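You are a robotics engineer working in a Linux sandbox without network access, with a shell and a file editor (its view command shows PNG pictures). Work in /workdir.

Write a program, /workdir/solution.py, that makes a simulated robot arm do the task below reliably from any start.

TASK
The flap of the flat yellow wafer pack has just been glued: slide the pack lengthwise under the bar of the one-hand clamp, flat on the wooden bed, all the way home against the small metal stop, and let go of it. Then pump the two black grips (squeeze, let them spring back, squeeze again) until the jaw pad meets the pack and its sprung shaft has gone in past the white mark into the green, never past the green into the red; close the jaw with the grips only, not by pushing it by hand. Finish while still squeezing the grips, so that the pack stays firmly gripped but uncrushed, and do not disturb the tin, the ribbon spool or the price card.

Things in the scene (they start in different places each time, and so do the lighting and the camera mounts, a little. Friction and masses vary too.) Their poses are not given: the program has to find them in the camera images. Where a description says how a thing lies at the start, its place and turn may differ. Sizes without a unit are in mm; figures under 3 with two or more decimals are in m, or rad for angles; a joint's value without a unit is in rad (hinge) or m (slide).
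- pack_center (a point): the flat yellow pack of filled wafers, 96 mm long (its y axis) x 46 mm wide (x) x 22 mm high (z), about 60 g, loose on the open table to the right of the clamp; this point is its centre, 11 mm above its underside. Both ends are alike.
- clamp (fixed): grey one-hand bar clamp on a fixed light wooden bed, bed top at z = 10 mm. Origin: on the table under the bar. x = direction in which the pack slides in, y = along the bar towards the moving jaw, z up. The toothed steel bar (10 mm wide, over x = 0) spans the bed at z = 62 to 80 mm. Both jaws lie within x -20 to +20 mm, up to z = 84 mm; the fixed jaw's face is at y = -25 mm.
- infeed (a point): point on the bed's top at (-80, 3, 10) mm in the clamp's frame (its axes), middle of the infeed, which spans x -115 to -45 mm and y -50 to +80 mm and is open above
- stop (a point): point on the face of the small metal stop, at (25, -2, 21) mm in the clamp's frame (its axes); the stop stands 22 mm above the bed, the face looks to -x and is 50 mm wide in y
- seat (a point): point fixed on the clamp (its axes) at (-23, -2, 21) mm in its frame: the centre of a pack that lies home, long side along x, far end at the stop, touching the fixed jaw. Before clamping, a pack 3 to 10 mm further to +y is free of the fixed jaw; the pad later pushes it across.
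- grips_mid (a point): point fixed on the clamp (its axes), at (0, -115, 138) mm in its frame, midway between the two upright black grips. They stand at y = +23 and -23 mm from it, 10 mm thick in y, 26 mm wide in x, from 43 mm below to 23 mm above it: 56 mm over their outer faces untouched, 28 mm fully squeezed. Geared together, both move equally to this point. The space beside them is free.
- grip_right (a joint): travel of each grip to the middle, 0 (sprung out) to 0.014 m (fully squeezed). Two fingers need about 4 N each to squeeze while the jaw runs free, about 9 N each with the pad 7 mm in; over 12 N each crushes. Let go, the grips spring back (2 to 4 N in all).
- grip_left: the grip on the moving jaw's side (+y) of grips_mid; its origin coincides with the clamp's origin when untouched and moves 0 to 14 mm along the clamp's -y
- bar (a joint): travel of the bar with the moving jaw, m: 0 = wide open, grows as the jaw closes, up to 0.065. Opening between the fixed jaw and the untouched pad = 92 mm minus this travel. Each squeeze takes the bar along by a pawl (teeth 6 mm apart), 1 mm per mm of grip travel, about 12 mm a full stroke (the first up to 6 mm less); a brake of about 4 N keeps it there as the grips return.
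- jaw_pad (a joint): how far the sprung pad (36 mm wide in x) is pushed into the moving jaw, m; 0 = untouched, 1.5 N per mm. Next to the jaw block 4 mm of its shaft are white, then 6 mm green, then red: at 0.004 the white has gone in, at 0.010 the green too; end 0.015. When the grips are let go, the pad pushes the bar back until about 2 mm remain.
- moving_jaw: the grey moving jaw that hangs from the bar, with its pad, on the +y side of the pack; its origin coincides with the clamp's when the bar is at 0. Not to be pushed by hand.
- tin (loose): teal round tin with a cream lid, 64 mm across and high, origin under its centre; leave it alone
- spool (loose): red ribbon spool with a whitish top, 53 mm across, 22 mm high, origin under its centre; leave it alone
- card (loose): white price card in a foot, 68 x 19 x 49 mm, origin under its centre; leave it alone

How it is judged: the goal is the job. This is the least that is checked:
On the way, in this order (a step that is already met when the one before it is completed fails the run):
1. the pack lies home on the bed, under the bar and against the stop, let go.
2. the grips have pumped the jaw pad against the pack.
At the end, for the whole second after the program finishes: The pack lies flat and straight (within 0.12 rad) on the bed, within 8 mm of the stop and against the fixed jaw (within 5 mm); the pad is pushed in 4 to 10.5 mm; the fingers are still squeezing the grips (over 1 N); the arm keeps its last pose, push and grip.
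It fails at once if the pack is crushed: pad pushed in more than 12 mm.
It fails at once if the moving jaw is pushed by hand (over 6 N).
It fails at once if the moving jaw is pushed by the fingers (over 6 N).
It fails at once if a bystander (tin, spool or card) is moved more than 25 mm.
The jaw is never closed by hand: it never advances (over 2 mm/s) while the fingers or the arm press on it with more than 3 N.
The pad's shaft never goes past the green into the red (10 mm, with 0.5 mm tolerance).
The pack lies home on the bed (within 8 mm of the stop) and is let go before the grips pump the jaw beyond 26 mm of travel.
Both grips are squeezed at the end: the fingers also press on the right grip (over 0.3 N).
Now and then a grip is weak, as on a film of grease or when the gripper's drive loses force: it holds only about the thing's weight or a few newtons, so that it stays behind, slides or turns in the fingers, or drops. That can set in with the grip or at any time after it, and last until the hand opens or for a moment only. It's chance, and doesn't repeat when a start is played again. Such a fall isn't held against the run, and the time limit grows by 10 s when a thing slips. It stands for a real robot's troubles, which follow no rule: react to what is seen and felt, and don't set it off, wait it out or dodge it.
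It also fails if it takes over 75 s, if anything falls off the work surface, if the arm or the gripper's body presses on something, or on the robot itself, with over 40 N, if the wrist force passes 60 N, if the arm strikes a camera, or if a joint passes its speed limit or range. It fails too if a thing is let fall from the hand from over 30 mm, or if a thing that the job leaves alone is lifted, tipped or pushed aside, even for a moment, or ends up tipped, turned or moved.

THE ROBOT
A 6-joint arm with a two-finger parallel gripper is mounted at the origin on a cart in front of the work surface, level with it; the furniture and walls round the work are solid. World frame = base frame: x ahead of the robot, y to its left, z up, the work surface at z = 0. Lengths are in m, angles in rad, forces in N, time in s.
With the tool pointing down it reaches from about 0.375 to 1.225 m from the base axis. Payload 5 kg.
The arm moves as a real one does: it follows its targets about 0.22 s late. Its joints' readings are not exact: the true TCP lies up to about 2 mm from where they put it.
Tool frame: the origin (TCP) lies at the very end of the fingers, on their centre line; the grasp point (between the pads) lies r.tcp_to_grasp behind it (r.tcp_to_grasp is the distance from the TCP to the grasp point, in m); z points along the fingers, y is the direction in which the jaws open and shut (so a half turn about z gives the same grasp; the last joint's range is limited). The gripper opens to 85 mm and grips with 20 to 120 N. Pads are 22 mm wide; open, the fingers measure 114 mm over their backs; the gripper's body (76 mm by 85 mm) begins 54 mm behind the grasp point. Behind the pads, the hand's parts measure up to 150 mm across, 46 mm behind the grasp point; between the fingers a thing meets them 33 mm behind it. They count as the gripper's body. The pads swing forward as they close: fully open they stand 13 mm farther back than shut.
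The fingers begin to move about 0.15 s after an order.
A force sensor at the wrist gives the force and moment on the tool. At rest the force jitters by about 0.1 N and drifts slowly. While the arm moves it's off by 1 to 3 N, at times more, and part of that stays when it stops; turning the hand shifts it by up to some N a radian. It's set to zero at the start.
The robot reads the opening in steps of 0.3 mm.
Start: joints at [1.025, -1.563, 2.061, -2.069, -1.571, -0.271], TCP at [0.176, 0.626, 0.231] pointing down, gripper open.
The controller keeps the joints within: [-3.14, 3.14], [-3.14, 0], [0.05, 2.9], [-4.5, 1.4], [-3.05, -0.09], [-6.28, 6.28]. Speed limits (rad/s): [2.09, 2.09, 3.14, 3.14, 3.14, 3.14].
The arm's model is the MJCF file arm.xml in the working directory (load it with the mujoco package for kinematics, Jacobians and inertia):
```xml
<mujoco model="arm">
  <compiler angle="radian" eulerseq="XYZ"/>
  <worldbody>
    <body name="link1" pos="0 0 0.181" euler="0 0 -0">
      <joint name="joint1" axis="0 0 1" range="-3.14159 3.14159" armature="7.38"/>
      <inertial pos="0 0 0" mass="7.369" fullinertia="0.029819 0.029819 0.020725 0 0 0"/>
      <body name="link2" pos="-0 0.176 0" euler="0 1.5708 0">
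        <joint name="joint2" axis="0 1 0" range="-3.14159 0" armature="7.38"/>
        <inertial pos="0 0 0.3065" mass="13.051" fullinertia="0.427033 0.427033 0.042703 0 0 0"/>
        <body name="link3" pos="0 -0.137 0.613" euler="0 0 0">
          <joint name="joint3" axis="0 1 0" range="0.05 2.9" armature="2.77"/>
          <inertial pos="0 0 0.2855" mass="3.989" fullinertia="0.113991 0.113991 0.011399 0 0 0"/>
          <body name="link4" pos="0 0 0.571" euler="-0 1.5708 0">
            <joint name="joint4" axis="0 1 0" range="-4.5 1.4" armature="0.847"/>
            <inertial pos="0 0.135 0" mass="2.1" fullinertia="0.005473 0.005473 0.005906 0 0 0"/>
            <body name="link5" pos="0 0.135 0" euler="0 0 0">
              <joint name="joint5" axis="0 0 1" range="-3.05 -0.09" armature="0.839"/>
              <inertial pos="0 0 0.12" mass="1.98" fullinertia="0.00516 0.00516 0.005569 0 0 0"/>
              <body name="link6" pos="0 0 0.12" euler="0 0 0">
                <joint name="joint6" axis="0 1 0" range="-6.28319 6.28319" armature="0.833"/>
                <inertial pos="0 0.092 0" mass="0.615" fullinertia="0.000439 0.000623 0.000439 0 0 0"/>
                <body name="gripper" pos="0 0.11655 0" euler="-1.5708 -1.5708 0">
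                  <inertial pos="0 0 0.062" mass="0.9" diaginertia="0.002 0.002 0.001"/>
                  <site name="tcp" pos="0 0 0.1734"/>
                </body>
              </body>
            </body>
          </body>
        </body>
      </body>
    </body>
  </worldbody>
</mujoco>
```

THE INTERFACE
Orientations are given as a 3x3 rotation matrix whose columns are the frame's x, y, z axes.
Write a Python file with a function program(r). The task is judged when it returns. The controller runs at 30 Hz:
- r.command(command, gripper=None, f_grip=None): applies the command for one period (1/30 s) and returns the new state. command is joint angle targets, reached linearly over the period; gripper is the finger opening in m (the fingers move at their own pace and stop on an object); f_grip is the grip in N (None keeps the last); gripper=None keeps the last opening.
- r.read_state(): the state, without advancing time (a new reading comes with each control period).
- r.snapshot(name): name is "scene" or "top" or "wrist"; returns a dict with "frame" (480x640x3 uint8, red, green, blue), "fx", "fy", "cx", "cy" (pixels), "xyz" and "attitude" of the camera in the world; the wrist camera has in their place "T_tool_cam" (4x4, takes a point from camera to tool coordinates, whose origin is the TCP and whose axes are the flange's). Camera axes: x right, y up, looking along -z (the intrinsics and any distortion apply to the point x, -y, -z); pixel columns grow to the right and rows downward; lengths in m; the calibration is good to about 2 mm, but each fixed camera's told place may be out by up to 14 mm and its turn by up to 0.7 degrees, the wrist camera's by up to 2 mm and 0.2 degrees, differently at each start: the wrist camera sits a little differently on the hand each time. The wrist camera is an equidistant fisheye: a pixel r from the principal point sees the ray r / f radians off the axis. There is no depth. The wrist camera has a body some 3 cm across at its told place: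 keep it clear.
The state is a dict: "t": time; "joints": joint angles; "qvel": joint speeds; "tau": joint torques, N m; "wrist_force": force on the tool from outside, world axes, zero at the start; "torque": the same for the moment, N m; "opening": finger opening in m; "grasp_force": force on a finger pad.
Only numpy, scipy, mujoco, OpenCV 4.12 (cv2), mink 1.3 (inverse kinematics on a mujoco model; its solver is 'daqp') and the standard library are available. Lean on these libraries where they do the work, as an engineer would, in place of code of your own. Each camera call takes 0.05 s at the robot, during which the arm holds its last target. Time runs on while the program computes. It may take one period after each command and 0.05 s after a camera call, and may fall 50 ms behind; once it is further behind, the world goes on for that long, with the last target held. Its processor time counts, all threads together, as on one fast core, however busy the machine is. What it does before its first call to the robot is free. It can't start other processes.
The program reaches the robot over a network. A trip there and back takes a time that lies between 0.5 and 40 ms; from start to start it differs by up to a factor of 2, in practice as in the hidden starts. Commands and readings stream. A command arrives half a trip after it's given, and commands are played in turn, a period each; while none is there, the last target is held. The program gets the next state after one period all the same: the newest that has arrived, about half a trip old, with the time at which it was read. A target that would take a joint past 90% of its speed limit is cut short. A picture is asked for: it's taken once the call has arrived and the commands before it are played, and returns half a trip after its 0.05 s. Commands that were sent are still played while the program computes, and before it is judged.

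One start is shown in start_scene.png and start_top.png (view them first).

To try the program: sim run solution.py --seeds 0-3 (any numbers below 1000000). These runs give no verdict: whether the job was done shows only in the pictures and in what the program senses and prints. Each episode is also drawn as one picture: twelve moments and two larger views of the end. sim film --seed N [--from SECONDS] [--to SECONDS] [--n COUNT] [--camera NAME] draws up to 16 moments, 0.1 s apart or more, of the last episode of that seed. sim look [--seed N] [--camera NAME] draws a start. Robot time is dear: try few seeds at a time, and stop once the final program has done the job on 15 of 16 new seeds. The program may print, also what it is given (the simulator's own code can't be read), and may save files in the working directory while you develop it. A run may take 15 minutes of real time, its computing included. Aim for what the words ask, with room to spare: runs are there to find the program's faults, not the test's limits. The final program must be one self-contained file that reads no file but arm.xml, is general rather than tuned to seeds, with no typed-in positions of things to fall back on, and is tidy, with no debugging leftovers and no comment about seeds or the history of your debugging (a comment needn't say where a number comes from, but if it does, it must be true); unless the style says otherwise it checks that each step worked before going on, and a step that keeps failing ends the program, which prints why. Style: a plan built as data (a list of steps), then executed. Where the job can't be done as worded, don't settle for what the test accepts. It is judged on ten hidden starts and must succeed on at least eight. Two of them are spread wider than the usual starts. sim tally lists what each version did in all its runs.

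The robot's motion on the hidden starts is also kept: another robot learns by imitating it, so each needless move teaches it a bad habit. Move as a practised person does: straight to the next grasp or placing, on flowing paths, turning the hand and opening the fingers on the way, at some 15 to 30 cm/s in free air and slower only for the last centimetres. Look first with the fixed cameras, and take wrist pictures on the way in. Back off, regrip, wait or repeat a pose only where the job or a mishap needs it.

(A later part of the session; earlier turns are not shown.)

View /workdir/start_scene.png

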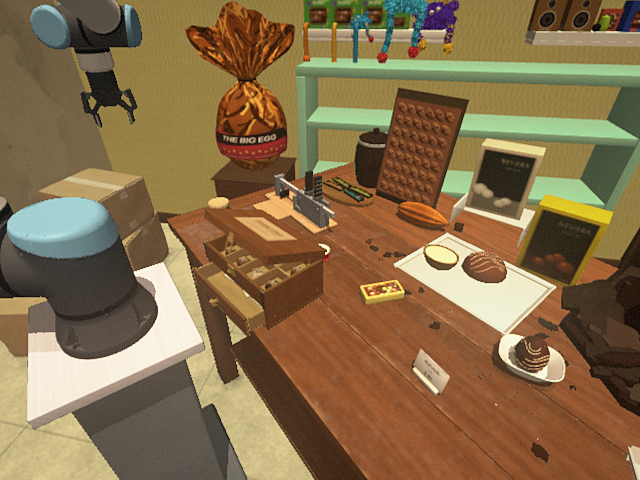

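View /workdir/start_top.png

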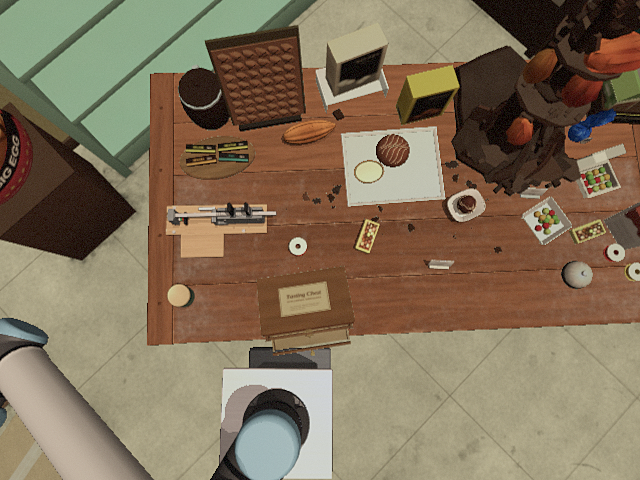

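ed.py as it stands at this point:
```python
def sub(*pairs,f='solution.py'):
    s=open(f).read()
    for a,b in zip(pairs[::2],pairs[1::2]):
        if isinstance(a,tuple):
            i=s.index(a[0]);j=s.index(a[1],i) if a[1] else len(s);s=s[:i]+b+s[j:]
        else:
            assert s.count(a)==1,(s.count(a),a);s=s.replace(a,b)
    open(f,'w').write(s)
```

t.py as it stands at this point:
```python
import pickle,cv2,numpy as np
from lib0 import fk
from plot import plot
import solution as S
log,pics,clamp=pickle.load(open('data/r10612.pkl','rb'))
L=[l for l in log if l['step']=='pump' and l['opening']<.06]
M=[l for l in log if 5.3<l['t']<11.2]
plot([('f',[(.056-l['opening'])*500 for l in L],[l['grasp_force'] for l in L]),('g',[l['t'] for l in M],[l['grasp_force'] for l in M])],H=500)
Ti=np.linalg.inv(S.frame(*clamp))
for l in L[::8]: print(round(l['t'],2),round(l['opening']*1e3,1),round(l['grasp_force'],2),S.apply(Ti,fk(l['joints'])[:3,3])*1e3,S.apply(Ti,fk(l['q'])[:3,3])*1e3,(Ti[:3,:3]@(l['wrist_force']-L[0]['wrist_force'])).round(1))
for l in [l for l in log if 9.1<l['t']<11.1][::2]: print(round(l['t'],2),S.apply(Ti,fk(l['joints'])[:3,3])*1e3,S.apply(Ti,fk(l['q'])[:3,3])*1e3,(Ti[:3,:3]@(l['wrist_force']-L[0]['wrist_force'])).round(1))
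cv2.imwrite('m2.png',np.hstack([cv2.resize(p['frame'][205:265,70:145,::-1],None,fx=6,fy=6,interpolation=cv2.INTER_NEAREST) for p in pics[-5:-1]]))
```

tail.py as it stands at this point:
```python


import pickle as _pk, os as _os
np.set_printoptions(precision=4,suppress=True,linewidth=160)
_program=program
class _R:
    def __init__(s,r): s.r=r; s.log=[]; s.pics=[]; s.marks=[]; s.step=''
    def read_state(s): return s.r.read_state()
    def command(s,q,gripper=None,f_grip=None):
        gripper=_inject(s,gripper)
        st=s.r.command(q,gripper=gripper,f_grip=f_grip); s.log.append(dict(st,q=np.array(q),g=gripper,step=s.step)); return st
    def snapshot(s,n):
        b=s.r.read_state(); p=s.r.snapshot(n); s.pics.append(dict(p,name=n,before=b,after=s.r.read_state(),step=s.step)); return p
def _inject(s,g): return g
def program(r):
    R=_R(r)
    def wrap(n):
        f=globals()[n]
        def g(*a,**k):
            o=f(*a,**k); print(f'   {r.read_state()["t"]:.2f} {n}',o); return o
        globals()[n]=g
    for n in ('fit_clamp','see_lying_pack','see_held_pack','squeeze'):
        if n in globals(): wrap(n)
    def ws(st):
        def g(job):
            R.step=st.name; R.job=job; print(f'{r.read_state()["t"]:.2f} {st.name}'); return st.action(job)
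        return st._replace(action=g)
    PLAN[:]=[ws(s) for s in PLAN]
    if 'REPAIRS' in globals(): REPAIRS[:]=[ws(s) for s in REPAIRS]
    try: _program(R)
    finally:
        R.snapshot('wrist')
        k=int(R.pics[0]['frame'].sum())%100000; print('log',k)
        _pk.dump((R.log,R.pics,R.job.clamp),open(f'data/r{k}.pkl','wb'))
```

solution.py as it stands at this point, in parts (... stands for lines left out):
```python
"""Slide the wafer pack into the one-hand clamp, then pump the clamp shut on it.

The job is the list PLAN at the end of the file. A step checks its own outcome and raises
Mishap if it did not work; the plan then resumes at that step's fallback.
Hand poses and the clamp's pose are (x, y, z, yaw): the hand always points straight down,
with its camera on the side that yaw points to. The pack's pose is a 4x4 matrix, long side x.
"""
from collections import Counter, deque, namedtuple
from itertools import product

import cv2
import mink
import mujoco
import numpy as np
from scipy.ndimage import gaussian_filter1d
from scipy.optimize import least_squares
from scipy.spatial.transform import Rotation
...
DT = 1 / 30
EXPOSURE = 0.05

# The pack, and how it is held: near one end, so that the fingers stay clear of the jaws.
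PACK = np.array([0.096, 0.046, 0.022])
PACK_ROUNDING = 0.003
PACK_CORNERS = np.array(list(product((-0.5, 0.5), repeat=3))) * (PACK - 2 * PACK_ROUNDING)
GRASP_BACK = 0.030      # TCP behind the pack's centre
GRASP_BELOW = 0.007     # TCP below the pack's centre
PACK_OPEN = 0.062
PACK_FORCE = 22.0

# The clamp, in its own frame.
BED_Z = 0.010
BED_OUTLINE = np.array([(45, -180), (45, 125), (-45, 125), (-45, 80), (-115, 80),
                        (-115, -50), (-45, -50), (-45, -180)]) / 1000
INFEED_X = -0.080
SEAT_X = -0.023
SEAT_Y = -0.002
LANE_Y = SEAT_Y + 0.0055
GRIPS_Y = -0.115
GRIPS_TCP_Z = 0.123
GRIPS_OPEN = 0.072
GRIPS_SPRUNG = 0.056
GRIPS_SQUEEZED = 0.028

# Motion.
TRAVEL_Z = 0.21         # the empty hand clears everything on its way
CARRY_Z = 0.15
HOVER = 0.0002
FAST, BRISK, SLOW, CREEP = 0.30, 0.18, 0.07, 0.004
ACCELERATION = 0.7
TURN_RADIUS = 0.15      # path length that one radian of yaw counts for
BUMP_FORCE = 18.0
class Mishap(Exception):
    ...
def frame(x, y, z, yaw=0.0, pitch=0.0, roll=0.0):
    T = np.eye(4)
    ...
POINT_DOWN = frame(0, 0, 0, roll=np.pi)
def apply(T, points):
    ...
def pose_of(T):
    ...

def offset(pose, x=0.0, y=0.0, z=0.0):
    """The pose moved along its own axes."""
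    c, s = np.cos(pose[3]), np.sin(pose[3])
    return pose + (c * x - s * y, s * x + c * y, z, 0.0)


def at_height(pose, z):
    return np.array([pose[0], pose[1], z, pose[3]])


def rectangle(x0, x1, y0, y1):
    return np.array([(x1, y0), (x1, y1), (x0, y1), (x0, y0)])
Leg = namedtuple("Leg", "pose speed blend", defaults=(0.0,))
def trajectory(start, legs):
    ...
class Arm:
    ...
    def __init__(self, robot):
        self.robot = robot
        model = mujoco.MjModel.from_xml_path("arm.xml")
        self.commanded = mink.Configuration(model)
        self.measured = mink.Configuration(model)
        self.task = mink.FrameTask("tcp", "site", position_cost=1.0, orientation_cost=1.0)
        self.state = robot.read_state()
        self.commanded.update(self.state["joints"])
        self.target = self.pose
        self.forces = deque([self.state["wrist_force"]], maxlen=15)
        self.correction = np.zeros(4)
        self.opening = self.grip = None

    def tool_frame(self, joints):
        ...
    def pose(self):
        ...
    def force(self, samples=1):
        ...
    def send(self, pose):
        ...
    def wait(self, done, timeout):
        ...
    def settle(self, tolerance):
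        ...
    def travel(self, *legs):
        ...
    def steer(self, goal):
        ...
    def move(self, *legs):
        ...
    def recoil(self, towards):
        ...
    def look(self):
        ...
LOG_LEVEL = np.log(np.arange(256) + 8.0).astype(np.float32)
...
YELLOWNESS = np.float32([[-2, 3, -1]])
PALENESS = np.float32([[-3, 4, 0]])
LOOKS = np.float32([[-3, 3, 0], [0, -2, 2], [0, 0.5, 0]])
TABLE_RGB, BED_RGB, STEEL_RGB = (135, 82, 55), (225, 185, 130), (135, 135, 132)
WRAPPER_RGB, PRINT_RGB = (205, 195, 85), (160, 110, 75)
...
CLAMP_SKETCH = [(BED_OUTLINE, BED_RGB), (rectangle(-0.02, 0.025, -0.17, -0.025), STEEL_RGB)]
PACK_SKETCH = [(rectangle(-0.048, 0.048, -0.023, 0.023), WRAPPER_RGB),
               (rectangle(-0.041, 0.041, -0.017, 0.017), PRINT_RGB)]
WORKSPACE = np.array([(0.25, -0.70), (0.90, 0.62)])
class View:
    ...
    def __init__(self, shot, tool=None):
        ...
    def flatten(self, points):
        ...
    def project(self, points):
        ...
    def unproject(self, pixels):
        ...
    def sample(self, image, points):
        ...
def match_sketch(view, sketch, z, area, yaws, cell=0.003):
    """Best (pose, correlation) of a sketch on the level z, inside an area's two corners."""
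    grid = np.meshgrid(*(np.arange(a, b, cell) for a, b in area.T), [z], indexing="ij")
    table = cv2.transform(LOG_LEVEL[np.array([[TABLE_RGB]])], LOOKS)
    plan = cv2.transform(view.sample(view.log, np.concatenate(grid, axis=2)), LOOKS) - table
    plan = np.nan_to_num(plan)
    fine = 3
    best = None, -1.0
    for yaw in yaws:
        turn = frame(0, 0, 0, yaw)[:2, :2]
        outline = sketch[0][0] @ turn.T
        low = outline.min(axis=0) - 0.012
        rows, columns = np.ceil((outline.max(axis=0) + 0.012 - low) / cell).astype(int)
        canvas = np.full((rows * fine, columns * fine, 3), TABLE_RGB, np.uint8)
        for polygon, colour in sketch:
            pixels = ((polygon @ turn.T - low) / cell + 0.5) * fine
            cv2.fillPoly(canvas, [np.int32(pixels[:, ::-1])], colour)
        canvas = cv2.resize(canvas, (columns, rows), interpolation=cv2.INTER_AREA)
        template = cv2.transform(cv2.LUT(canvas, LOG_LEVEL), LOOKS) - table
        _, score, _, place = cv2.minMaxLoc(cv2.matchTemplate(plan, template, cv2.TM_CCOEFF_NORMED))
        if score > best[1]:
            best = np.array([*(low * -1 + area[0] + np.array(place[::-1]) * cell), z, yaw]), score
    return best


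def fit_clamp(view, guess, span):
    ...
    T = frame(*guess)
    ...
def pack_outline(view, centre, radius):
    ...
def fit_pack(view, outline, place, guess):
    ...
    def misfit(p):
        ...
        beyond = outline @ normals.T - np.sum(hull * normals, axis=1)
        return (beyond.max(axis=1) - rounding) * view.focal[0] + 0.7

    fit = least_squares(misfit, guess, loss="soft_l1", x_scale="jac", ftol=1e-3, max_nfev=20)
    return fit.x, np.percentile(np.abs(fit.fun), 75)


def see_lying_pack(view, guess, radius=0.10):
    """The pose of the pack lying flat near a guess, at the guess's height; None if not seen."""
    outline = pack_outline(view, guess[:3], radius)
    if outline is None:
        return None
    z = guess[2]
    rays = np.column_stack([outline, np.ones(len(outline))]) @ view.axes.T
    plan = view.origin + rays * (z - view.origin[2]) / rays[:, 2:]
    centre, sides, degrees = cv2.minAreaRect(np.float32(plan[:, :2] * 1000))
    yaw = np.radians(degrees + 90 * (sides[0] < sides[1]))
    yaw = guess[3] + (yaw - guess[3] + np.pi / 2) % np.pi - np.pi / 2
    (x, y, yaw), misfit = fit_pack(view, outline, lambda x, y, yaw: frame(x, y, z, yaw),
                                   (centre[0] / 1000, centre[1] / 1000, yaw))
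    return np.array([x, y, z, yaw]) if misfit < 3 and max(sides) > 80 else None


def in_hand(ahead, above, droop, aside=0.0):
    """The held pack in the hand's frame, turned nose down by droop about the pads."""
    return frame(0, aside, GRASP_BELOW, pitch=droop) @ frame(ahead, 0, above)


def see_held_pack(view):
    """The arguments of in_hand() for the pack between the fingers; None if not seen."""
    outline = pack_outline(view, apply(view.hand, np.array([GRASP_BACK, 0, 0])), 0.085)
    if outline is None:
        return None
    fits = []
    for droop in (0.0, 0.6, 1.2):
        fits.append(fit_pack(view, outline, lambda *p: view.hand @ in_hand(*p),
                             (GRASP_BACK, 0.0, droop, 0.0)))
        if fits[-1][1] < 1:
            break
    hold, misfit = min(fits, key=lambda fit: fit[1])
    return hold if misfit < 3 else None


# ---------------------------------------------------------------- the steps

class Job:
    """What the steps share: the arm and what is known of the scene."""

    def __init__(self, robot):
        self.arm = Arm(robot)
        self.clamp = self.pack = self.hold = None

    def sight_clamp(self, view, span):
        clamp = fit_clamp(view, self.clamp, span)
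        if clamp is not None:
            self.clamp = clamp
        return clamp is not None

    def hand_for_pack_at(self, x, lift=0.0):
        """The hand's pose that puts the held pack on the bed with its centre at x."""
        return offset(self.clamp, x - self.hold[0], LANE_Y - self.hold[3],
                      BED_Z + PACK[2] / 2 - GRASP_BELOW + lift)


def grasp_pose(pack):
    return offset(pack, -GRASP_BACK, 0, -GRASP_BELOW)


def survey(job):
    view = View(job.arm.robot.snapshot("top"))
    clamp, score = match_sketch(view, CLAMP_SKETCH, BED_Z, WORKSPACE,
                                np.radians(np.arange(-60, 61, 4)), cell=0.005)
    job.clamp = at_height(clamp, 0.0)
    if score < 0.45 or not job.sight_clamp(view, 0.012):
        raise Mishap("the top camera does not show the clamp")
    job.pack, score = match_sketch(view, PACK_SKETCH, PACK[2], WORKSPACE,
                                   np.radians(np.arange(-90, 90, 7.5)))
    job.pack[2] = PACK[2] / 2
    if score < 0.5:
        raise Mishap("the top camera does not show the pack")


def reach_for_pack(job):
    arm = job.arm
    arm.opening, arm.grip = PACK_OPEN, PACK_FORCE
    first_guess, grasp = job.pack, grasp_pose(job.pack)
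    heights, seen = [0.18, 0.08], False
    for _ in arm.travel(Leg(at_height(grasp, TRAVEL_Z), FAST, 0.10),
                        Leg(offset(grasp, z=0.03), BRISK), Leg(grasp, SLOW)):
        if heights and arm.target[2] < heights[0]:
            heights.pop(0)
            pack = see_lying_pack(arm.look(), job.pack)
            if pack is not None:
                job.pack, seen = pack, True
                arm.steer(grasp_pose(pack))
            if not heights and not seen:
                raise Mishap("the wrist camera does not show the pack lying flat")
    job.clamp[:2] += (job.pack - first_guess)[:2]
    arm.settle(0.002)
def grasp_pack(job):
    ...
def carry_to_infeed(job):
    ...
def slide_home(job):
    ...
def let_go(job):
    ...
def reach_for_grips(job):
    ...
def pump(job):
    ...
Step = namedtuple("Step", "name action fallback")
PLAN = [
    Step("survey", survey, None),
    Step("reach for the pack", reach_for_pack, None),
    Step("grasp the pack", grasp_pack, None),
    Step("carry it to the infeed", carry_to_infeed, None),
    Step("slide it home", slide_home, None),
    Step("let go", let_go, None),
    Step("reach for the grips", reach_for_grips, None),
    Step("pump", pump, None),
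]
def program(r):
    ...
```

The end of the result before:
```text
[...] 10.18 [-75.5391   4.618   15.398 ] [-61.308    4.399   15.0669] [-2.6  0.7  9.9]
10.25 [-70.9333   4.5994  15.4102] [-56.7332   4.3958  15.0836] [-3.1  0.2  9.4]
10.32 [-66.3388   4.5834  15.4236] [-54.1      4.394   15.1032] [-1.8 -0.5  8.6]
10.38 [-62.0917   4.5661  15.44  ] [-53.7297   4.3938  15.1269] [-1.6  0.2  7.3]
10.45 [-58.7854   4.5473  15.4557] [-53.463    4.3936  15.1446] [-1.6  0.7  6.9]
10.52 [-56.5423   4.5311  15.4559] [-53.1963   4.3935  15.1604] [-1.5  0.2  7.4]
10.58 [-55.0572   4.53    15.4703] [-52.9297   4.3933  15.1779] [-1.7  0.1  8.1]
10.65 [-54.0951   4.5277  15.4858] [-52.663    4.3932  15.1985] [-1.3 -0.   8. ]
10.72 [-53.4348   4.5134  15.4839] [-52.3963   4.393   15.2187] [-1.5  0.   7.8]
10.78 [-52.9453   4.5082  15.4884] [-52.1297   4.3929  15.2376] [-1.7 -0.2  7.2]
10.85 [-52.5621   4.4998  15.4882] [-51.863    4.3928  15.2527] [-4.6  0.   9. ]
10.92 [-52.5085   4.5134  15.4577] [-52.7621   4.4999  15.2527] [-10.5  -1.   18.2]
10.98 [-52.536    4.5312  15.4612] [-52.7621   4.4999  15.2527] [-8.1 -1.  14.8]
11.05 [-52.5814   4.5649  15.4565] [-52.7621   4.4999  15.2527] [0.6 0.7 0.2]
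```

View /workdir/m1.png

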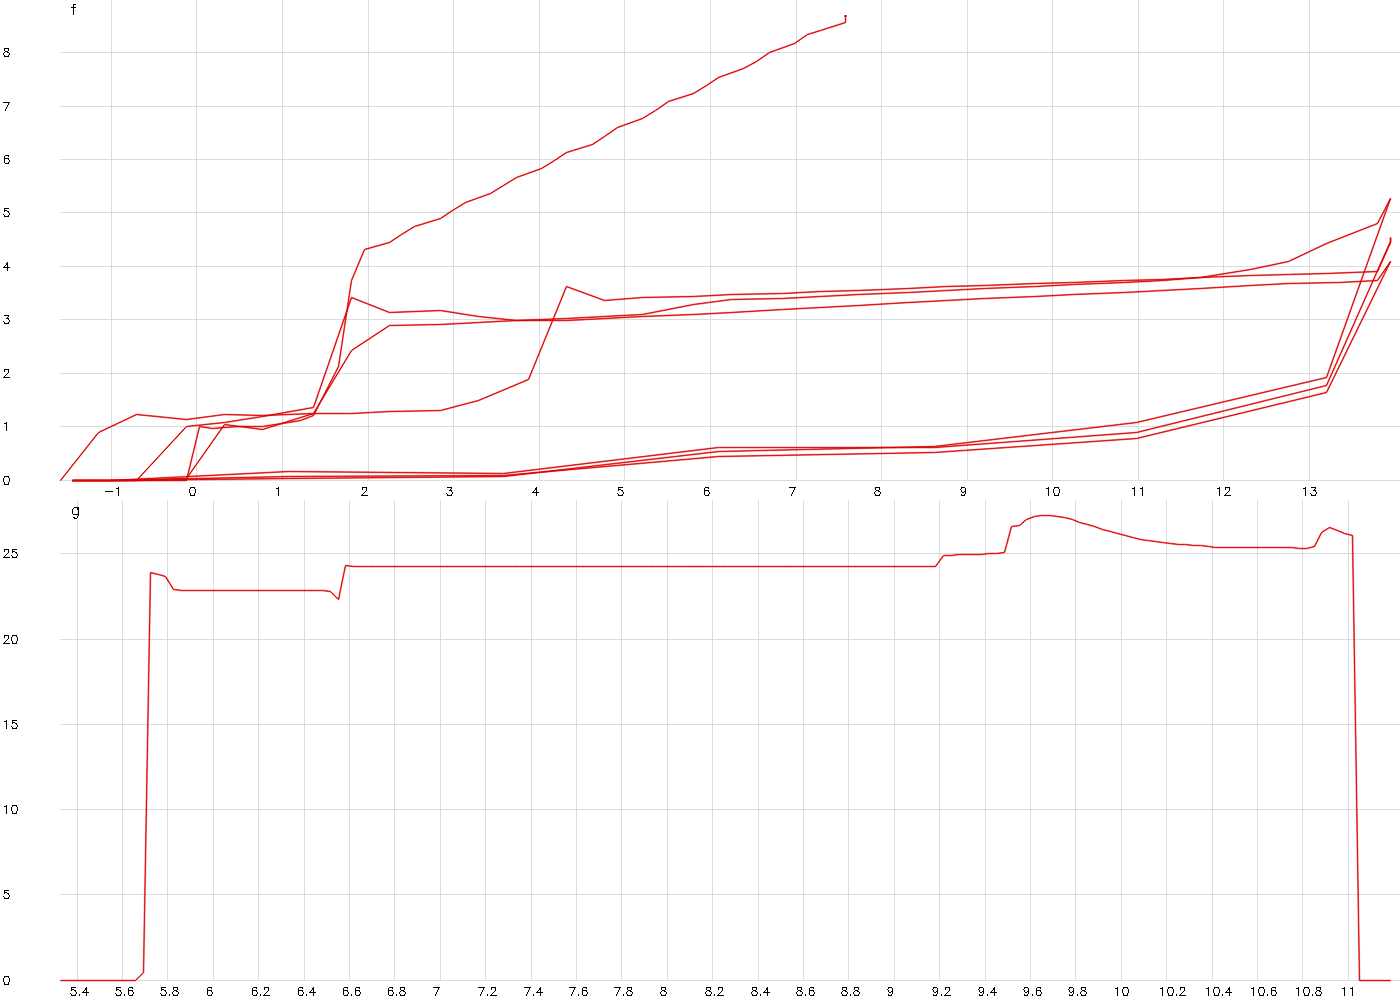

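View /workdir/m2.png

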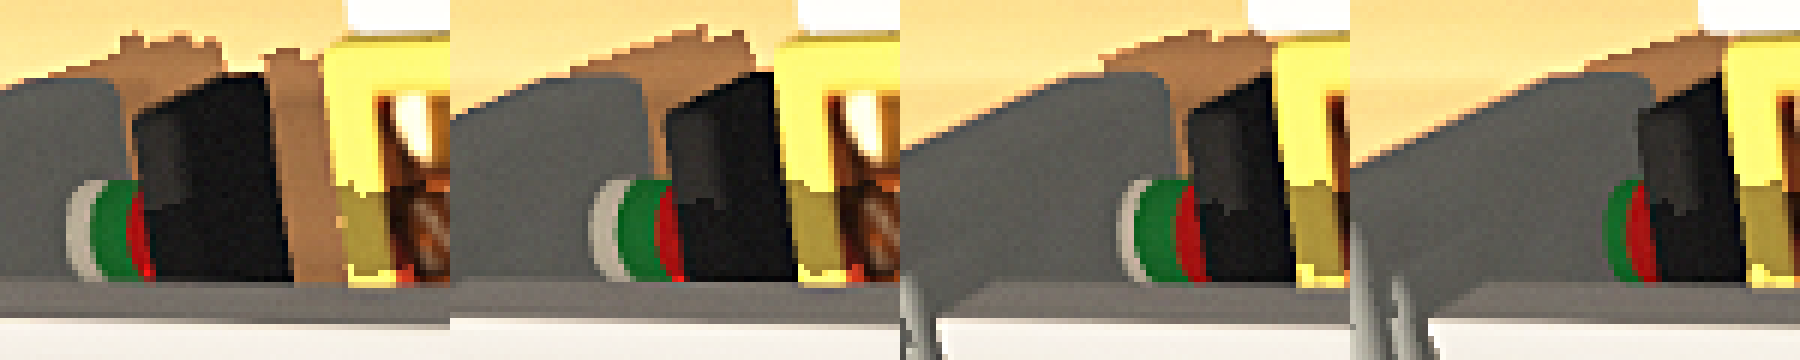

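```bash
cd /workdir; cat > t.py <<'E'
from ed import sub
sub('''Mishap if it did not work; the plan then resumes at that step's fallback.''','''Mishap if it did not work; its repair steps then run, and the plan resumes where it says.''',
'PACK_OPEN = 0.062\n','PIVOT_Z = 0.011         # middle of the pads\' contact above the TCP\nPACK_OPEN = 0.062\n',
'''GRIPS_OPEN = 0.072
GRIPS_SPRUNG = 0.056
GRIPS_SQUEEZED = 0.028
''','''
# Pumping: finger openings, and forces on each finger.
GRIPS_OPEN = 0.070
GRIPS_RELEASED = 0.058
GRIPS_SPRUNG = 0.056
GRIPS_SQUEEZED = 0.029  # just short of their end stop, which would feel like the pad
GRIPS_FORCE = 20.0
FREE_FORCE = 3.0        # return spring and brake, at the start of a stroke
RETURN_RATE = 71.0      # per metre of grip travel
PAD_RATE = 750.0        # per metre that the pad is in
PAD_GOAL = 0.007
PAD_GOOD = (0.0055, 0.009)
''',
'''    return frame(0, aside, GRASP_BELOW, pitch=droop) @ frame(ahead, 0, above)
''','''    return frame(0, aside, PIVOT_Z, pitch=droop) @ frame(ahead, 0, GRASP_BELOW - PIVOT_Z + above)
''',
'''def in_hand(ahead, above, droop, aside=0.0):''','''Hold = namedtuple("Hold", "ahead above droop aside", defaults=(GRASP_BACK, 0.0, 0.0, 0.0))


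def in_hand(ahead, above, droop, aside):''',
'The arguments of in_hand() for the pack between the fingers','The Hold of the pack between the fingers',
'''in_hand(*p),
                             (GRASP_BACK, 0.0, droop, 0.0)))''','in_hand(*p), Hold(droop=droop)))',
'return hold if misfit < 3','return Hold(*hold) if misfit < 3',
'(low * -1 + area[0] + np','(area[0] - low + np',
'''def at_height(''','''def relative(pose, base):
    """The pose in the frame of another."""
    return pose_of(np.linalg.inv(frame(*base)) @ frame(*pose))


def at_height(''',
'''        self.target = self.pose
        self.forces''','''        self.target = self.goal = self.pose
        self.forces''',
('class Job:','def grasp_pose'),'''class Job:
    """What the steps share: the arm and what is known of the scene."""

    def __init__(self, robot):
        self.arm = Arm(robot)
        self.clamp = None
        self.pack = None            # where the pack lies, or can be laid down
        self.hold = None
        self.surveyed_pack = None   # the top camera's guess, until the wrist camera has checked it

    def sight_clamp(self, view, span):
        clamp = fit_clamp(view, self.clamp, span)
        if clamp is not None:
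            self.clamp = clamp
        return clamp is not None

    def sight_pack(self, view, guess, radius=0.10):
        pack = see_lying_pack(view, self.resting(guess), radius)
        if pack is not None and self.resting(pack)[2] != pack[2]:
            pack = see_lying_pack(view, self.resting(pack), 0.08)
        if pack is None:
            return False
        self.pack = pack
        if self.surveyed_pack is not None:
            # The top camera misplaces the clamp by about as much as the pack.
            self.clamp[:2] += (pack - self.surveyed_pack)[:2]
            self.surveyed_pack = None
        return True

    def resting(self, pose):
        """The pose at the height of the centre of a pack lying there, on the bed or the table."""
        place = relative(pose, self.clamp)[:2].tolist()
        on_bed = cv2.pointPolygonTest(np.float32(BED_OUTLINE), place, False) > 0
        return at_height(pose, PACK[2] / 2 + BED_Z * on_bed)

    def in_lane(self, x):
        """The pose of a pack on its way in, with its centre at x."""
        return offset(self.clamp, x, LANE_Y, BED_Z + PACK[2] / 2)

    def hand_in_lane(self, x):
        """The hand's pose that holds the pack there."""
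        return offset(self.in_lane(x), -self.hold.ahead, -self.hold.aside, HOVER - GRASP_BELOW)

    def holding(self):
        return abs(self.arm.state["opening"] - PACK[1]) < 0.005


''',
'def see_lying_pack(view, guess, radius=0.10)','def see_lying_pack(view, guess, radius)',
('def survey(',None),'''def pack_from_above(view):
    pack, score = match_sketch(view, PACK_SKETCH, PACK[2], WORKSPACE,
                               np.radians(np.arange(-90, 90, 7.5)))
    if score < 0.45:
        raise Mishap("the top camera does not show the pack lying flat")
    return pack


def survey(job):
    view = View(job.arm.robot.snapshot("top"))
    clamp, score = match_sketch(view, CLAMP_SKETCH, BED_Z, WORKSPACE,
                                np.radians(np.arange(-60, 61, 4)), cell=0.005)
    job.clamp = at_height(clamp, 0.0)
    if score < 0.5 or not job.sight_clamp(view, 0.012):
        raise Mishap("the top camera does not show the clamp")
    job.pack = job.surveyed_pack = job.resting(pack_from_above(view))


def reach_for_pack(job):
    arm = job.arm
    arm.opening, arm.grip = PACK_OPEN, PACK_FORCE
    grasp = grasp_pose(job.pack)
    ahead, aside, above, turn = relative(arm.target, grasp)
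    if np.hypot(ahead, aside) < 0.08 and above < 0.09:
        # The pack has just been seen from close by.
        if abs(aside) < 0.004 and abs(turn) < 0.08:
            arm.move(Leg(grasp, SLOW))
        else:
            clear = grasp[2] + max(above, 0.035)
            arm.move(Leg(at_height(arm.target, clear), BRISK, 0.012),
                     Leg(at_height(grasp, clear), BRISK, 0.012), Leg(grasp, SLOW))
    else:
        legs = [Leg(at_height(grasp, TRAVEL_Z), FAST, 0.08),
                Leg(offset(grasp, z=0.03), BRISK), Leg(grasp, SLOW)]
        if arm.target[2] < TRAVEL_Z - 0.01:
            legs.insert(0, Leg(at_height(arm.target, TRAVEL_Z), BRISK, 0.04))
        heights, seen = [0.19, 0.09], False
        for _ in arm.travel(*legs):
            if heights and np.linalg.norm((arm.target - grasp)[:3]) < heights[0] \\
                    and arm.target[2] < arm.pose[2] - 0.003:
                heights.pop(0)
                if job.sight_pack(arm.look(), job.pack):
                    seen = True
                    arm.steer(grasp_pose(job.pack))
                if not heights and not seen:
                    raise Mishap("the wrist camera does not show the pack lying flat")
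    arm.settle(0.002)


def grasp_pack(job):
    arm = job.arm
    arm.opening = PACK[1] - 0.012
    arm.wait(lambda: arm.state["grasp_force"] > 0.6 * PACK_FORCE and job.holding(), 0.7)
    if not job.holding():
        raise Mishap("the fingers did not close on the pack")
    job.hold = Hold()


def carry_to_infeed(job):
    """Carry the pack round the grips, watching it and the clamp on the way."""
    arm = job.arm
    x, y, _, turn = relative(job.pack, job.clamp)
    if -0.115 < x < 0 and abs(y - LANE_Y) < 0.04 and abs(turn) < 0.6:
        if abs(y - LANE_Y) > 0.003 or abs(turn) > 0.04:
            arm.move(Leg(job.hand_in_lane(min(x, SEAT_X - 0.005)), SLOW))
        return
    landing = job.hand_in_lane(INFEED_X)
    lifted = arm.target[2] + 0.02
    cues = [lambda: arm.pose[2] > lifted,
            lambda: np.linalg.norm((arm.pose - landing)[:2]) < 0.10,
            lambda: arm.target[2] < min(0.085, arm.pose[2])]
    last_hold, clamp_seen = None, False
    for _ in arm.travel(Leg(at_height(arm.target, CARRY_Z + 0.01), BRISK, 0.06),
                        Leg(offset(job.clamp, -0.115, max(y, -0.17), CARRY_Z), FAST, 0.08),
                        Leg(at_height(landing, CARRY_Z), FAST, 0.08),
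                        Leg(offset(landing, z=0.02), BRISK), Leg(landing, SLOW)):
        if not job.holding():
            raise Mishap("the pack has left the fingers")
        if cues and cues[0]():
            cues.pop(0)
            view = arm.look()
            if last_hold:
                clamp_seen |= job.sight_clamp(view, 0.022)
                job.pack = job.in_lane(INFEED_X - 0.015)
            hold = see_held_pack(view)
            if hold is None or abs(hold.droop) > 0.06 or abs(hold.above) > 0.004 \\
                    or abs(hold.above - (last_hold or hold).above) > 0.0015:
                raise Mishap("the pack has slipped in the fingers")
            if not cues and not clamp_seen:
                raise Mishap("the wrist camera does not show the clamp's bed")
            job.hold = last_hold = hold
            arm.steer(job.hand_in_lane(INFEED_X))
    arm.settle(0.003)


def slide_home(job):
    """Slide along the bed, pressing on it lightly, and creep the last bit up to the stop."""
    arm = job.arm
    unloaded = arm.force(10)
    near = job.hand_in_lane(SEAT_X - 0.002)
    lift, drag = 0.0, deque(maxlen=10)
    for pose in trajectory(arm.target, [Leg(near, SLOW), Leg(offset(near, 0.0065), CREEP)]):
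        press = (arm.force(2) - unloaded)[2]
        lift += (0.0001 * (press - 1.5) if press > 1.5 else -0.0003) * DT
        arm.send(offset(pose, z=lift))
        drag.append(-arm.force()[0])
        arrived = relative(arm.pose, near)[0] > -0.006
        if drag[-1] - np.median(drag) > (2.5 if arrived else 12.0):
            arm.send(offset(at_height(arm.pose, arm.target[2]), -0.0002))
            if not arrived:
                raise Mishap("the pack caught on its way in")
            return
    raise Mishap("the pack did not meet the stop")


def let_go(job):
    arm = job.arm
    arm.opening = GRIPS_OPEN
    if not arm.wait(lambda: arm.state["opening"] > PACK[1] + 0.003, 1.0):
        raise Mishap("the fingers did not open")


def reach_for_grips(job):
    """Rise, making sure that the pack lies home, and come round the grips from the side."""
    arm = job.arm
    grips = offset(job.clamp, 0, GRIPS_Y, GRIPS_TCP_Z)
    checked = False
    for _ in arm.travel(Leg(offset(job.clamp, -0.062, LANE_Y, 0.11), BRISK, 0.04),
                        Leg(offset(grips, -0.065), BRISK, 0.025), Leg(grips, 0.10)):
        if not checked and arm.pose[2] > 0.025:
            checked = True
            view = arm.look()
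            job.sight_clamp(view, 0.006)
            if not job.sight_pack(view, job.in_lane(SEAT_X), 0.08):
                raise Mishap("the pack is not seen under the bar")
            x, y, _, turn = relative(job.pack, job.in_lane(SEAT_X))
            if x < -0.0035 or abs(y) > 0.008 or abs(turn) > 0.08:
                raise Mishap("the pack does not lie home")
            arm.steer(offset(job.clamp, 0, GRIPS_Y - job.hold.aside, GRIPS_TCP_Z))
    arm.settle(0.002)


def squeeze(arm, unloaded, free_force, centred):
    """One stroke, ending early when the pad is in to its goal.

    The pad's depth follows from the finger force. The order never leads the fingers by more
    than the pad has left to go, so their delay cannot crush the pack. The hand yields sideways
    until both fingers share the load. Gives the pad's depth and the force of the free run.
    """
    speed = 0.055 if centred else 0.03
    openings, loads = deque(maxlen=12), []
    for _ in range(round(4.0 / DT)):
        opening, force = arm.state["opening"], arm.state["grasp_force"]
        openings.append(opening)
        travel = max(0.0, (GRIPS_SPRUNG - opening) / 2)
        load = force - RETURN_RATE * travel
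        depth = max(0.0, (load - free_force) / PAD_RATE)
        if 0.007 < travel < 0.012 and abs(load - FREE_FORCE) < 0.7:
            loads.append(load)
        at_end = opening < GRIPS_SQUEEZED + 0.0005 and depth < PAD_GOOD[0]
        at_rest = len(openings) == openings.maxlen and np.ptp(openings) < 0.0005
        if at_end or at_rest:
            break
        side = (arm.force() - unloaded)[1]
        shift = 0.00015 * np.clip(side, -8, 8) * DT
        if not centred and force > 0.5:
            centred = True
            if abs(side) > 0.8:
                shift = np.sign(side) * max(0.0, opening + speed * DT / 2 - GRIPS_SPRUNG) / 2
        limit = max(opening - 2 * (PAD_GOAL - depth), GRIPS_SQUEEZED)
        arm.opening = float(np.clip(limit, arm.opening - speed * DT, arm.opening))
        arm.send(offset(arm.target, y=shift))
    return depth, np.median(loads) if loads else free_force


def pump(job):
    arm = job.arm
    arm.opening, arm.grip = GRIPS_SPRUNG + 0.007, GRIPS_FORCE
    arm.wait(lambda: arm.state["opening"] < arm.opening + 0.002, 0.5)
    free_forces = []
    for stroke in range(10):
        unloaded = arm.force(2)
        depth, free_force = squeeze(arm, unloaded, min(free_forces, default=FREE_FORCE), stroke > 0)
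        free_forces.append(free_force)
        both_press = abs((arm.force(3) - unloaded)[1]) < arm.state["grasp_force"]
        if PAD_GOOD[0] <= depth <= PAD_GOOD[1] and both_press:
            print(f"Clamped after {stroke + 1} strokes, with the pad {depth * 1000:.1f} mm in.")
            return
        arm.opening = GRIPS_RELEASED
        if not arm.wait(lambda: arm.state["opening"] > GRIPS_RELEASED - 0.001, 1.5):
            raise Mishap("the fingers did not let the grips spring back")
    raise Mishap("the pad's shaft did not come to rest in the green")


def set_down(job):
    """Lay a pack that is still in the fingers flat: nose first, then roll it down about that."""
    arm = job.arm
    arm.settle(0.004)
    if not job.holding():
        return
    hold = see_held_pack(arm.look())
    if hold is None:
        raise Mishap("the pack is not seen in the fingers")
    nose = np.array([PACK[0] / 2, 0, -PACK[2] / 2])
    spot = offset(job.pack, *nose)
    arc = [offset(spot, *((0, 0, 0.003) - apply(in_hand(*hold._replace(droop=droop)), nose)))
           for droop in np.linspace(hold.droop, 0, 8)]
    arc = [at_height(pose, max(pose[2], spot[2] + 0.002)) for pose in arc]
    over = at_height(arc[0], max(arm.target[2], arc[0][2]))
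    arm.move(Leg(over, BRISK, 0.02), *(Leg(pose, SLOW) for pose in arc))
    arm.settle(0.002)


def find_pack(job):
    """Open the hand and look for the pack: from here, from higher up, then from the top camera."""
    arm = job.arm
    arm.opening = PACK_OPEN
    arm.wait(lambda: arm.state["opening"] > PACK_OPEN - 0.001, 1.0)
    arm.settle(0.001)
    below = np.append(offset(arm.pose, GRASP_BACK)[:3], job.clamp[3])
    if job.sight_pack(arm.look(), below, 0.16):
        return
    arm.move(Leg(at_height(arm.target, TRAVEL_Z), BRISK))
    arm.settle(0.003)
    if not job.sight_pack(arm.look(), below, 0.25):
        job.pack = job.resting(pack_from_above(View(arm.robot.snapshot("top"))))


# ---------------------------------------------------------------- the plan

Step = namedtuple("Step", "name action repair resume", defaults=((), None))

SET_DOWN = Step("set the pack down", set_down)
FIND = Step("find the pack again", find_pack)

PLAN = [
    Step("survey the table", survey),
    Step("reach for the pack", reach_for_pack, [FIND], "reach for the pack"),
    Step("grasp the pack", grasp_pack, [FIND], "reach for the pack"),
    Step("carry it to the infeed", carry_to_infeed, [SET_DOWN, FIND], "reach for the pack"),
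    Step("slide it home", slide_home, [FIND], "reach for the pack"),
    Step("let go", let_go),
    Step("reach for the grips", reach_for_grips, [FIND], "reach for the pack"),
    Step("pump the grips and hold them", pump),
]
ATTEMPTS = 4


def program(r):
    job = Job(r)
    names = [step.name for step in PLAN]
    todo, failures = list(PLAN), Counter()
    while todo:
        step = todo[0]
        try:
            step.action(job)
            todo.pop(0)
        except Mishap as mishap:
            failures[step.name] += 1
            if failures[step.name] == ATTEMPTS:
                print(f"Giving up: '{step.name}' keeps failing: {mishap}.")
                return
            print(f"'{step.name}' failed: {mishap}.")
            if step.resume:
                todo = step.repair + PLAN[names.index(step.resume):]
''')
sub(('    PLAN[:]=','    try: _prog'),'''    PLAN[:]=[ws(s)._replace(repair=[ws(x) for x in s.repair]) for s in PLAN]
''',
"        R.snapshot('wrist')\n","""        v=R.job.arm.look(); c=_f['fit_clamp'](v,R.job.clamp,.006); p=_f['see_lying_pack'](v,R.job.in_lane(SEAT_X),.07)
        print('END pack',None if p is None or c is None else relative(p,c),'grasp',r.read_state()['grasp_force'])
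""",
"f=globals()[n]\n","f=_f[n]=globals()[n]\n","_program=program\n","_program=program;_f={}\n",f='tail.py')
E
python t.py; cat solution.py tail.py > dev.py; sim run dev.py --seeds 1-4
```

```text
seed 1: ran (20.74 s, 0.38 s of it while the program computed)
  peaks (forces smoothed over 0.04 s; joint_speed as a share of its limit): {'wrist_N': 21.05, 'joint_speed': 0.36}
  printed:
    0.00 survey the table
       0.18 fit_clamp [0.6058 0.2762 0.     0.195 ]
    0.43 reach for the pack
       4.12 see_lying_pack [ 0.5761 -0.3321  0.011  -0.6426]
       4.71 see_lying_pack [ 0.5756 -0.3317  0.011  -0.6351]
    5.78 grasp the pack
    6.08 carry it to the infeed
       6.56 see_held_pack Hold(ahead=np.float64(0.03019937848273392), above=np.float64(-0.0004464105881559679), droop=np.float64(-0.0007962806380795001), aside=np.float64(0.0006396961154910028))
       8.88 fit_clamp [0.6143 0.261  0.     0.2026]
       8.88 see_held_pack Hold(ahead=np.float64(0.030129745967212053), above=np.float64(-0.0006455538171528465), droop=np.float64(0.002627748702184865), aside=np.float64(0.0005621886904990783))
       9.23 fit_clamp [0.6143 0.261  0.     0.2026]
       9.23 see_held_pack Hold(ahead=np.float64(0.030195938461630028), above=np.float64(-0.0005869756702747347), droop=np.float64(-4.3790619497969076e-05), aside=np.float64(0.0006015723425124281))
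    10.10 slide it home
    11.77 let go
    11.97 reach for the grips
       12.38 fit_clamp [0.6147 0.2603 0.     0.2007]
       12.38 see_lying_pack [0.5911 0.2597 0.021  0.1975]
    14.18 pump the grips and hold them
       15.65 squeeze (0.0, np.float64(2.7639817630052566))
       16.72 squeeze (np.float64(0.0004527834364051818), np.float64(3.2570108954906463))
       17.78 squeeze (np.float64(0.0004617965516306561), np.float64(3.2577486147284507))
       19.38 squeeze (np.float64(0.00704591366617457), np.float64(2.7639817630052566))
    Clamped after 4 strokes, with the pad 7.0 mm in.
    END pack None grasp 8.995093703269958
    log 97523
seed 2: ran (20.49 s, 0.4 s of it while the program computed)
  peaks (forces smoothed over 0.04 s; joint_speed as a share of its limit): {'wrist_N': 19.32, 'joint_speed': 0.4}
  printed:
    0.00 survey the table
       0.18 fit_clamp [ 0.5542  0.1364  0.     -0.1816]
    0.45 reach for the pack
       4.11 see_lying_pack [ 0.5287 -0.3342  0.011   0.0262]
       4.69 see_lying_pack [ 0.527  -0.3301  0.011   0.0352]
    5.79 grasp the pack
    6.09 carry it to the infeed
       6.58 see_held_pack Hold(ahead=np.float64(0.029940388469034847), above=np.float64(-0.0007499620199295786), droop=np.float64(0.001657727223000909), aside=np.float64(-6.435483691311132e-05))
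       8.63 fit_clamp [ 0.54    0.1353  0.     -0.1782]
       8.63 see_held_pack Hold(ahead=np.float64(0.02993905931043452), above=np.float64(-0.0005675331772325979), droop=np.float64(0.006724265556483044), aside=np.float64(-3.332730021708889e-05))
       9.02 fit_clamp [ 0.5391  0.1321  0.     -0.173 ]
       9.02 see_held_pack Hold(ahead=np.float64(0.030010992593001332), above=np.float64(-0.00041287137859715285), droop=np.float64(-0.0027308705749094875), aside=np.float64(8.143276841011363e-05))
    9.85 slide it home
    11.62 let go
    11.82 reach for the grips
       12.23 fit_clamp [ 0.5393  0.1314  0.     -0.1789]
       12.23 see_lying_pack [ 0.5173  0.139   0.021  -0.1563]
    14.03 pump the grips and hold them
       15.50 squeeze (0.0, np.float64(2.7393275682926177))
       16.57 squeeze (np.float64(0.0004860315033073424), np.float64(3.253549052618027))
       17.63 squeeze (np.float64(0.0016121667918421428), np.float64(3.4543229078054427))
       19.13 squeeze (np.float64(0.007318186746337892), np.float64(2.7393275682926177))
    Clamped after 4 strokes, with the pad 7.3 mm in.
    END pack [-0.0245 -0.0005  0.021  -0.0269] grasp 8.777065873146057
    log 18791
seed 3: ran (21.28 s, 0.39 s of it while the program computed)
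  peaks (forces smoothed over 0.04 s; joint_speed as a share of its limit): {'wrist_N': 16.11, 'joint_speed': 0.42}
  printed:
    0.00 survey the table
       0.18 fit_clamp [0.5303 0.1699 0.     0.0405]
    0.44 reach for the pack
       4.07 see_lying_pack [ 0.4944 -0.3167  0.011  -0.4511]
       4.65 see_lying_pack [ 0.4933 -0.3141  0.011  -0.4474]
    5.75 grasp the pack
    6.05 carry it to the infeed
       6.53 see_held_pack Hold(ahead=np.float64(0.02990501420691278), above=np.float64(-6.009317970886901e-05), droop=np.float64(0.0075095012842007775), aside=np.float64(-0.00023178894037671147))
       8.56 fit_clamp [0.5302 0.1848 0.     0.0391]
       8.56 see_held_pack Hold(ahead=np.float64(0.030053547735688576), above=np.float64(0.00013697523230350164), droop=np.float64(0.005219727341016616), aside=np.float64(-0.00019576756959368676))
       8.94 fit_clamp [0.5304 0.1824 0.     0.0442]
       8.94 see_held_pack Hold(ahead=np.float64(0.029965325400345834), above=np.float64(-0.0003340497256352399), droop=np.float64(0.0006738559927889547), aside=np.float64(-0.0003778392910451237))
    9.81 slide it home
    11.47 let go
    11.68 reach for the grips
       12.09 fit_clamp [0.5304 0.1824 0.     0.0442]
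       12.09 see_lying_pack [0.5076 0.185  0.021  0.0417]
    13.89 pump the grips and hold them
       15.36 squeeze (0.0, np.float64(2.7469283885712623))
       16.43 squeeze (np.float64(0.00046841281904792765), np.float64(3.257605569535732))
       17.49 squeeze (np.float64(0.0004718862797222136), np.float64(3.255651580268383))
       18.56 squeeze (np.float64(0.001583564759689967), np.float64(3.392827907675743))
       19.93 squeeze (np.float64(0.007256096141407649), np.float64(2.7469283885712623))
    Clamped after 5 strokes, with the pad 7.3 mm in.
    END pack [-0.0259 -0.0015  0.021  -0.0111] grasp 8.723176270723343
    log 10277
seed 4: ran (20.43 s, 0.38 s of it while the program computed)
  peaks (forces smoothed over 0.04 s; joint_speed as a share of its limit): {'wrist_N': 15.91, 'joint_speed': 0.41}
  printed:
    0.00 survey the table
       0.17 fit_clamp [ 0.6093  0.1521  0.     -0.1956]
    0.43 reach for the pack
       4.08 see_lying_pack [ 0.5369 -0.3349  0.011   0.0809]
       4.67 see_lying_pack [ 0.5361 -0.3345  0.011   0.0872]
    5.78 grasp the pack
    6.08 carry it to the infeed
       6.56 see_held_pack Hold(ahead=np.float64(0.029667991729047948), above=np.float64(-0.0018103908912716572), droop=np.float64(0.0041225487624554835), aside=np.float64(-0.00012569774008414444))
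       8.68 fit_clamp [ 0.6197  0.1553  0.     -0.1792]
       8.68 see_held_pack Hold(ahead=np.float64(0.02962700241036465), above=np.float64(-0.002318714943940769), droop=np.float64(-0.005041795185837219), aside=np.float64(-0.0001560032470780823))
       9.03 fit_clamp [ 0.6195  0.1526  0.     -0.1716]
       9.03 see_held_pack Hold(ahead=np.float64(0.029728690425736868), above=np.float64(-0.002227954507657788), droop=np.float64(-0.0024556288747468844), aside=np.float64(-0.0001684487599990672))
    9.89 slide it home
    11.69 let go
    11.89 reach for the grips
       12.32 fit_clamp [ 0.6198  0.1532  0.     -0.1784]
       12.32 see_lying_pack [ 0.598   0.1595  0.021  -0.1585]
    14.12 pump the grips and hold them
       15.58 squeeze (0.0, np.float64(2.7305361799354553))
       16.65 squeeze (np.float64(0.0005031021262607572), np.float64(3.246672539256096))
       17.72 squeeze (np.float64(0.0016011160924021403), np.float64(3.415802821131706))
       19.08 squeeze (np.float64(0.007279899703333537), np.float64(2.7305361799354553))
    Clamped after 4 strokes, with the pad 7.3 mm in.
    END pack None grasp 8.728422671556473
    log 48232
seed 1 drawn, picture: /workdir/pics/film_9_1.png
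seed 2 drawn, picture: /workdir/pics/film_9_2.png
seed 3 drawn, picture: /workdir/pics/film_9_3.png
seed 4 drawn, picture: /workdir/pics/film_9_4.png
4 run
```

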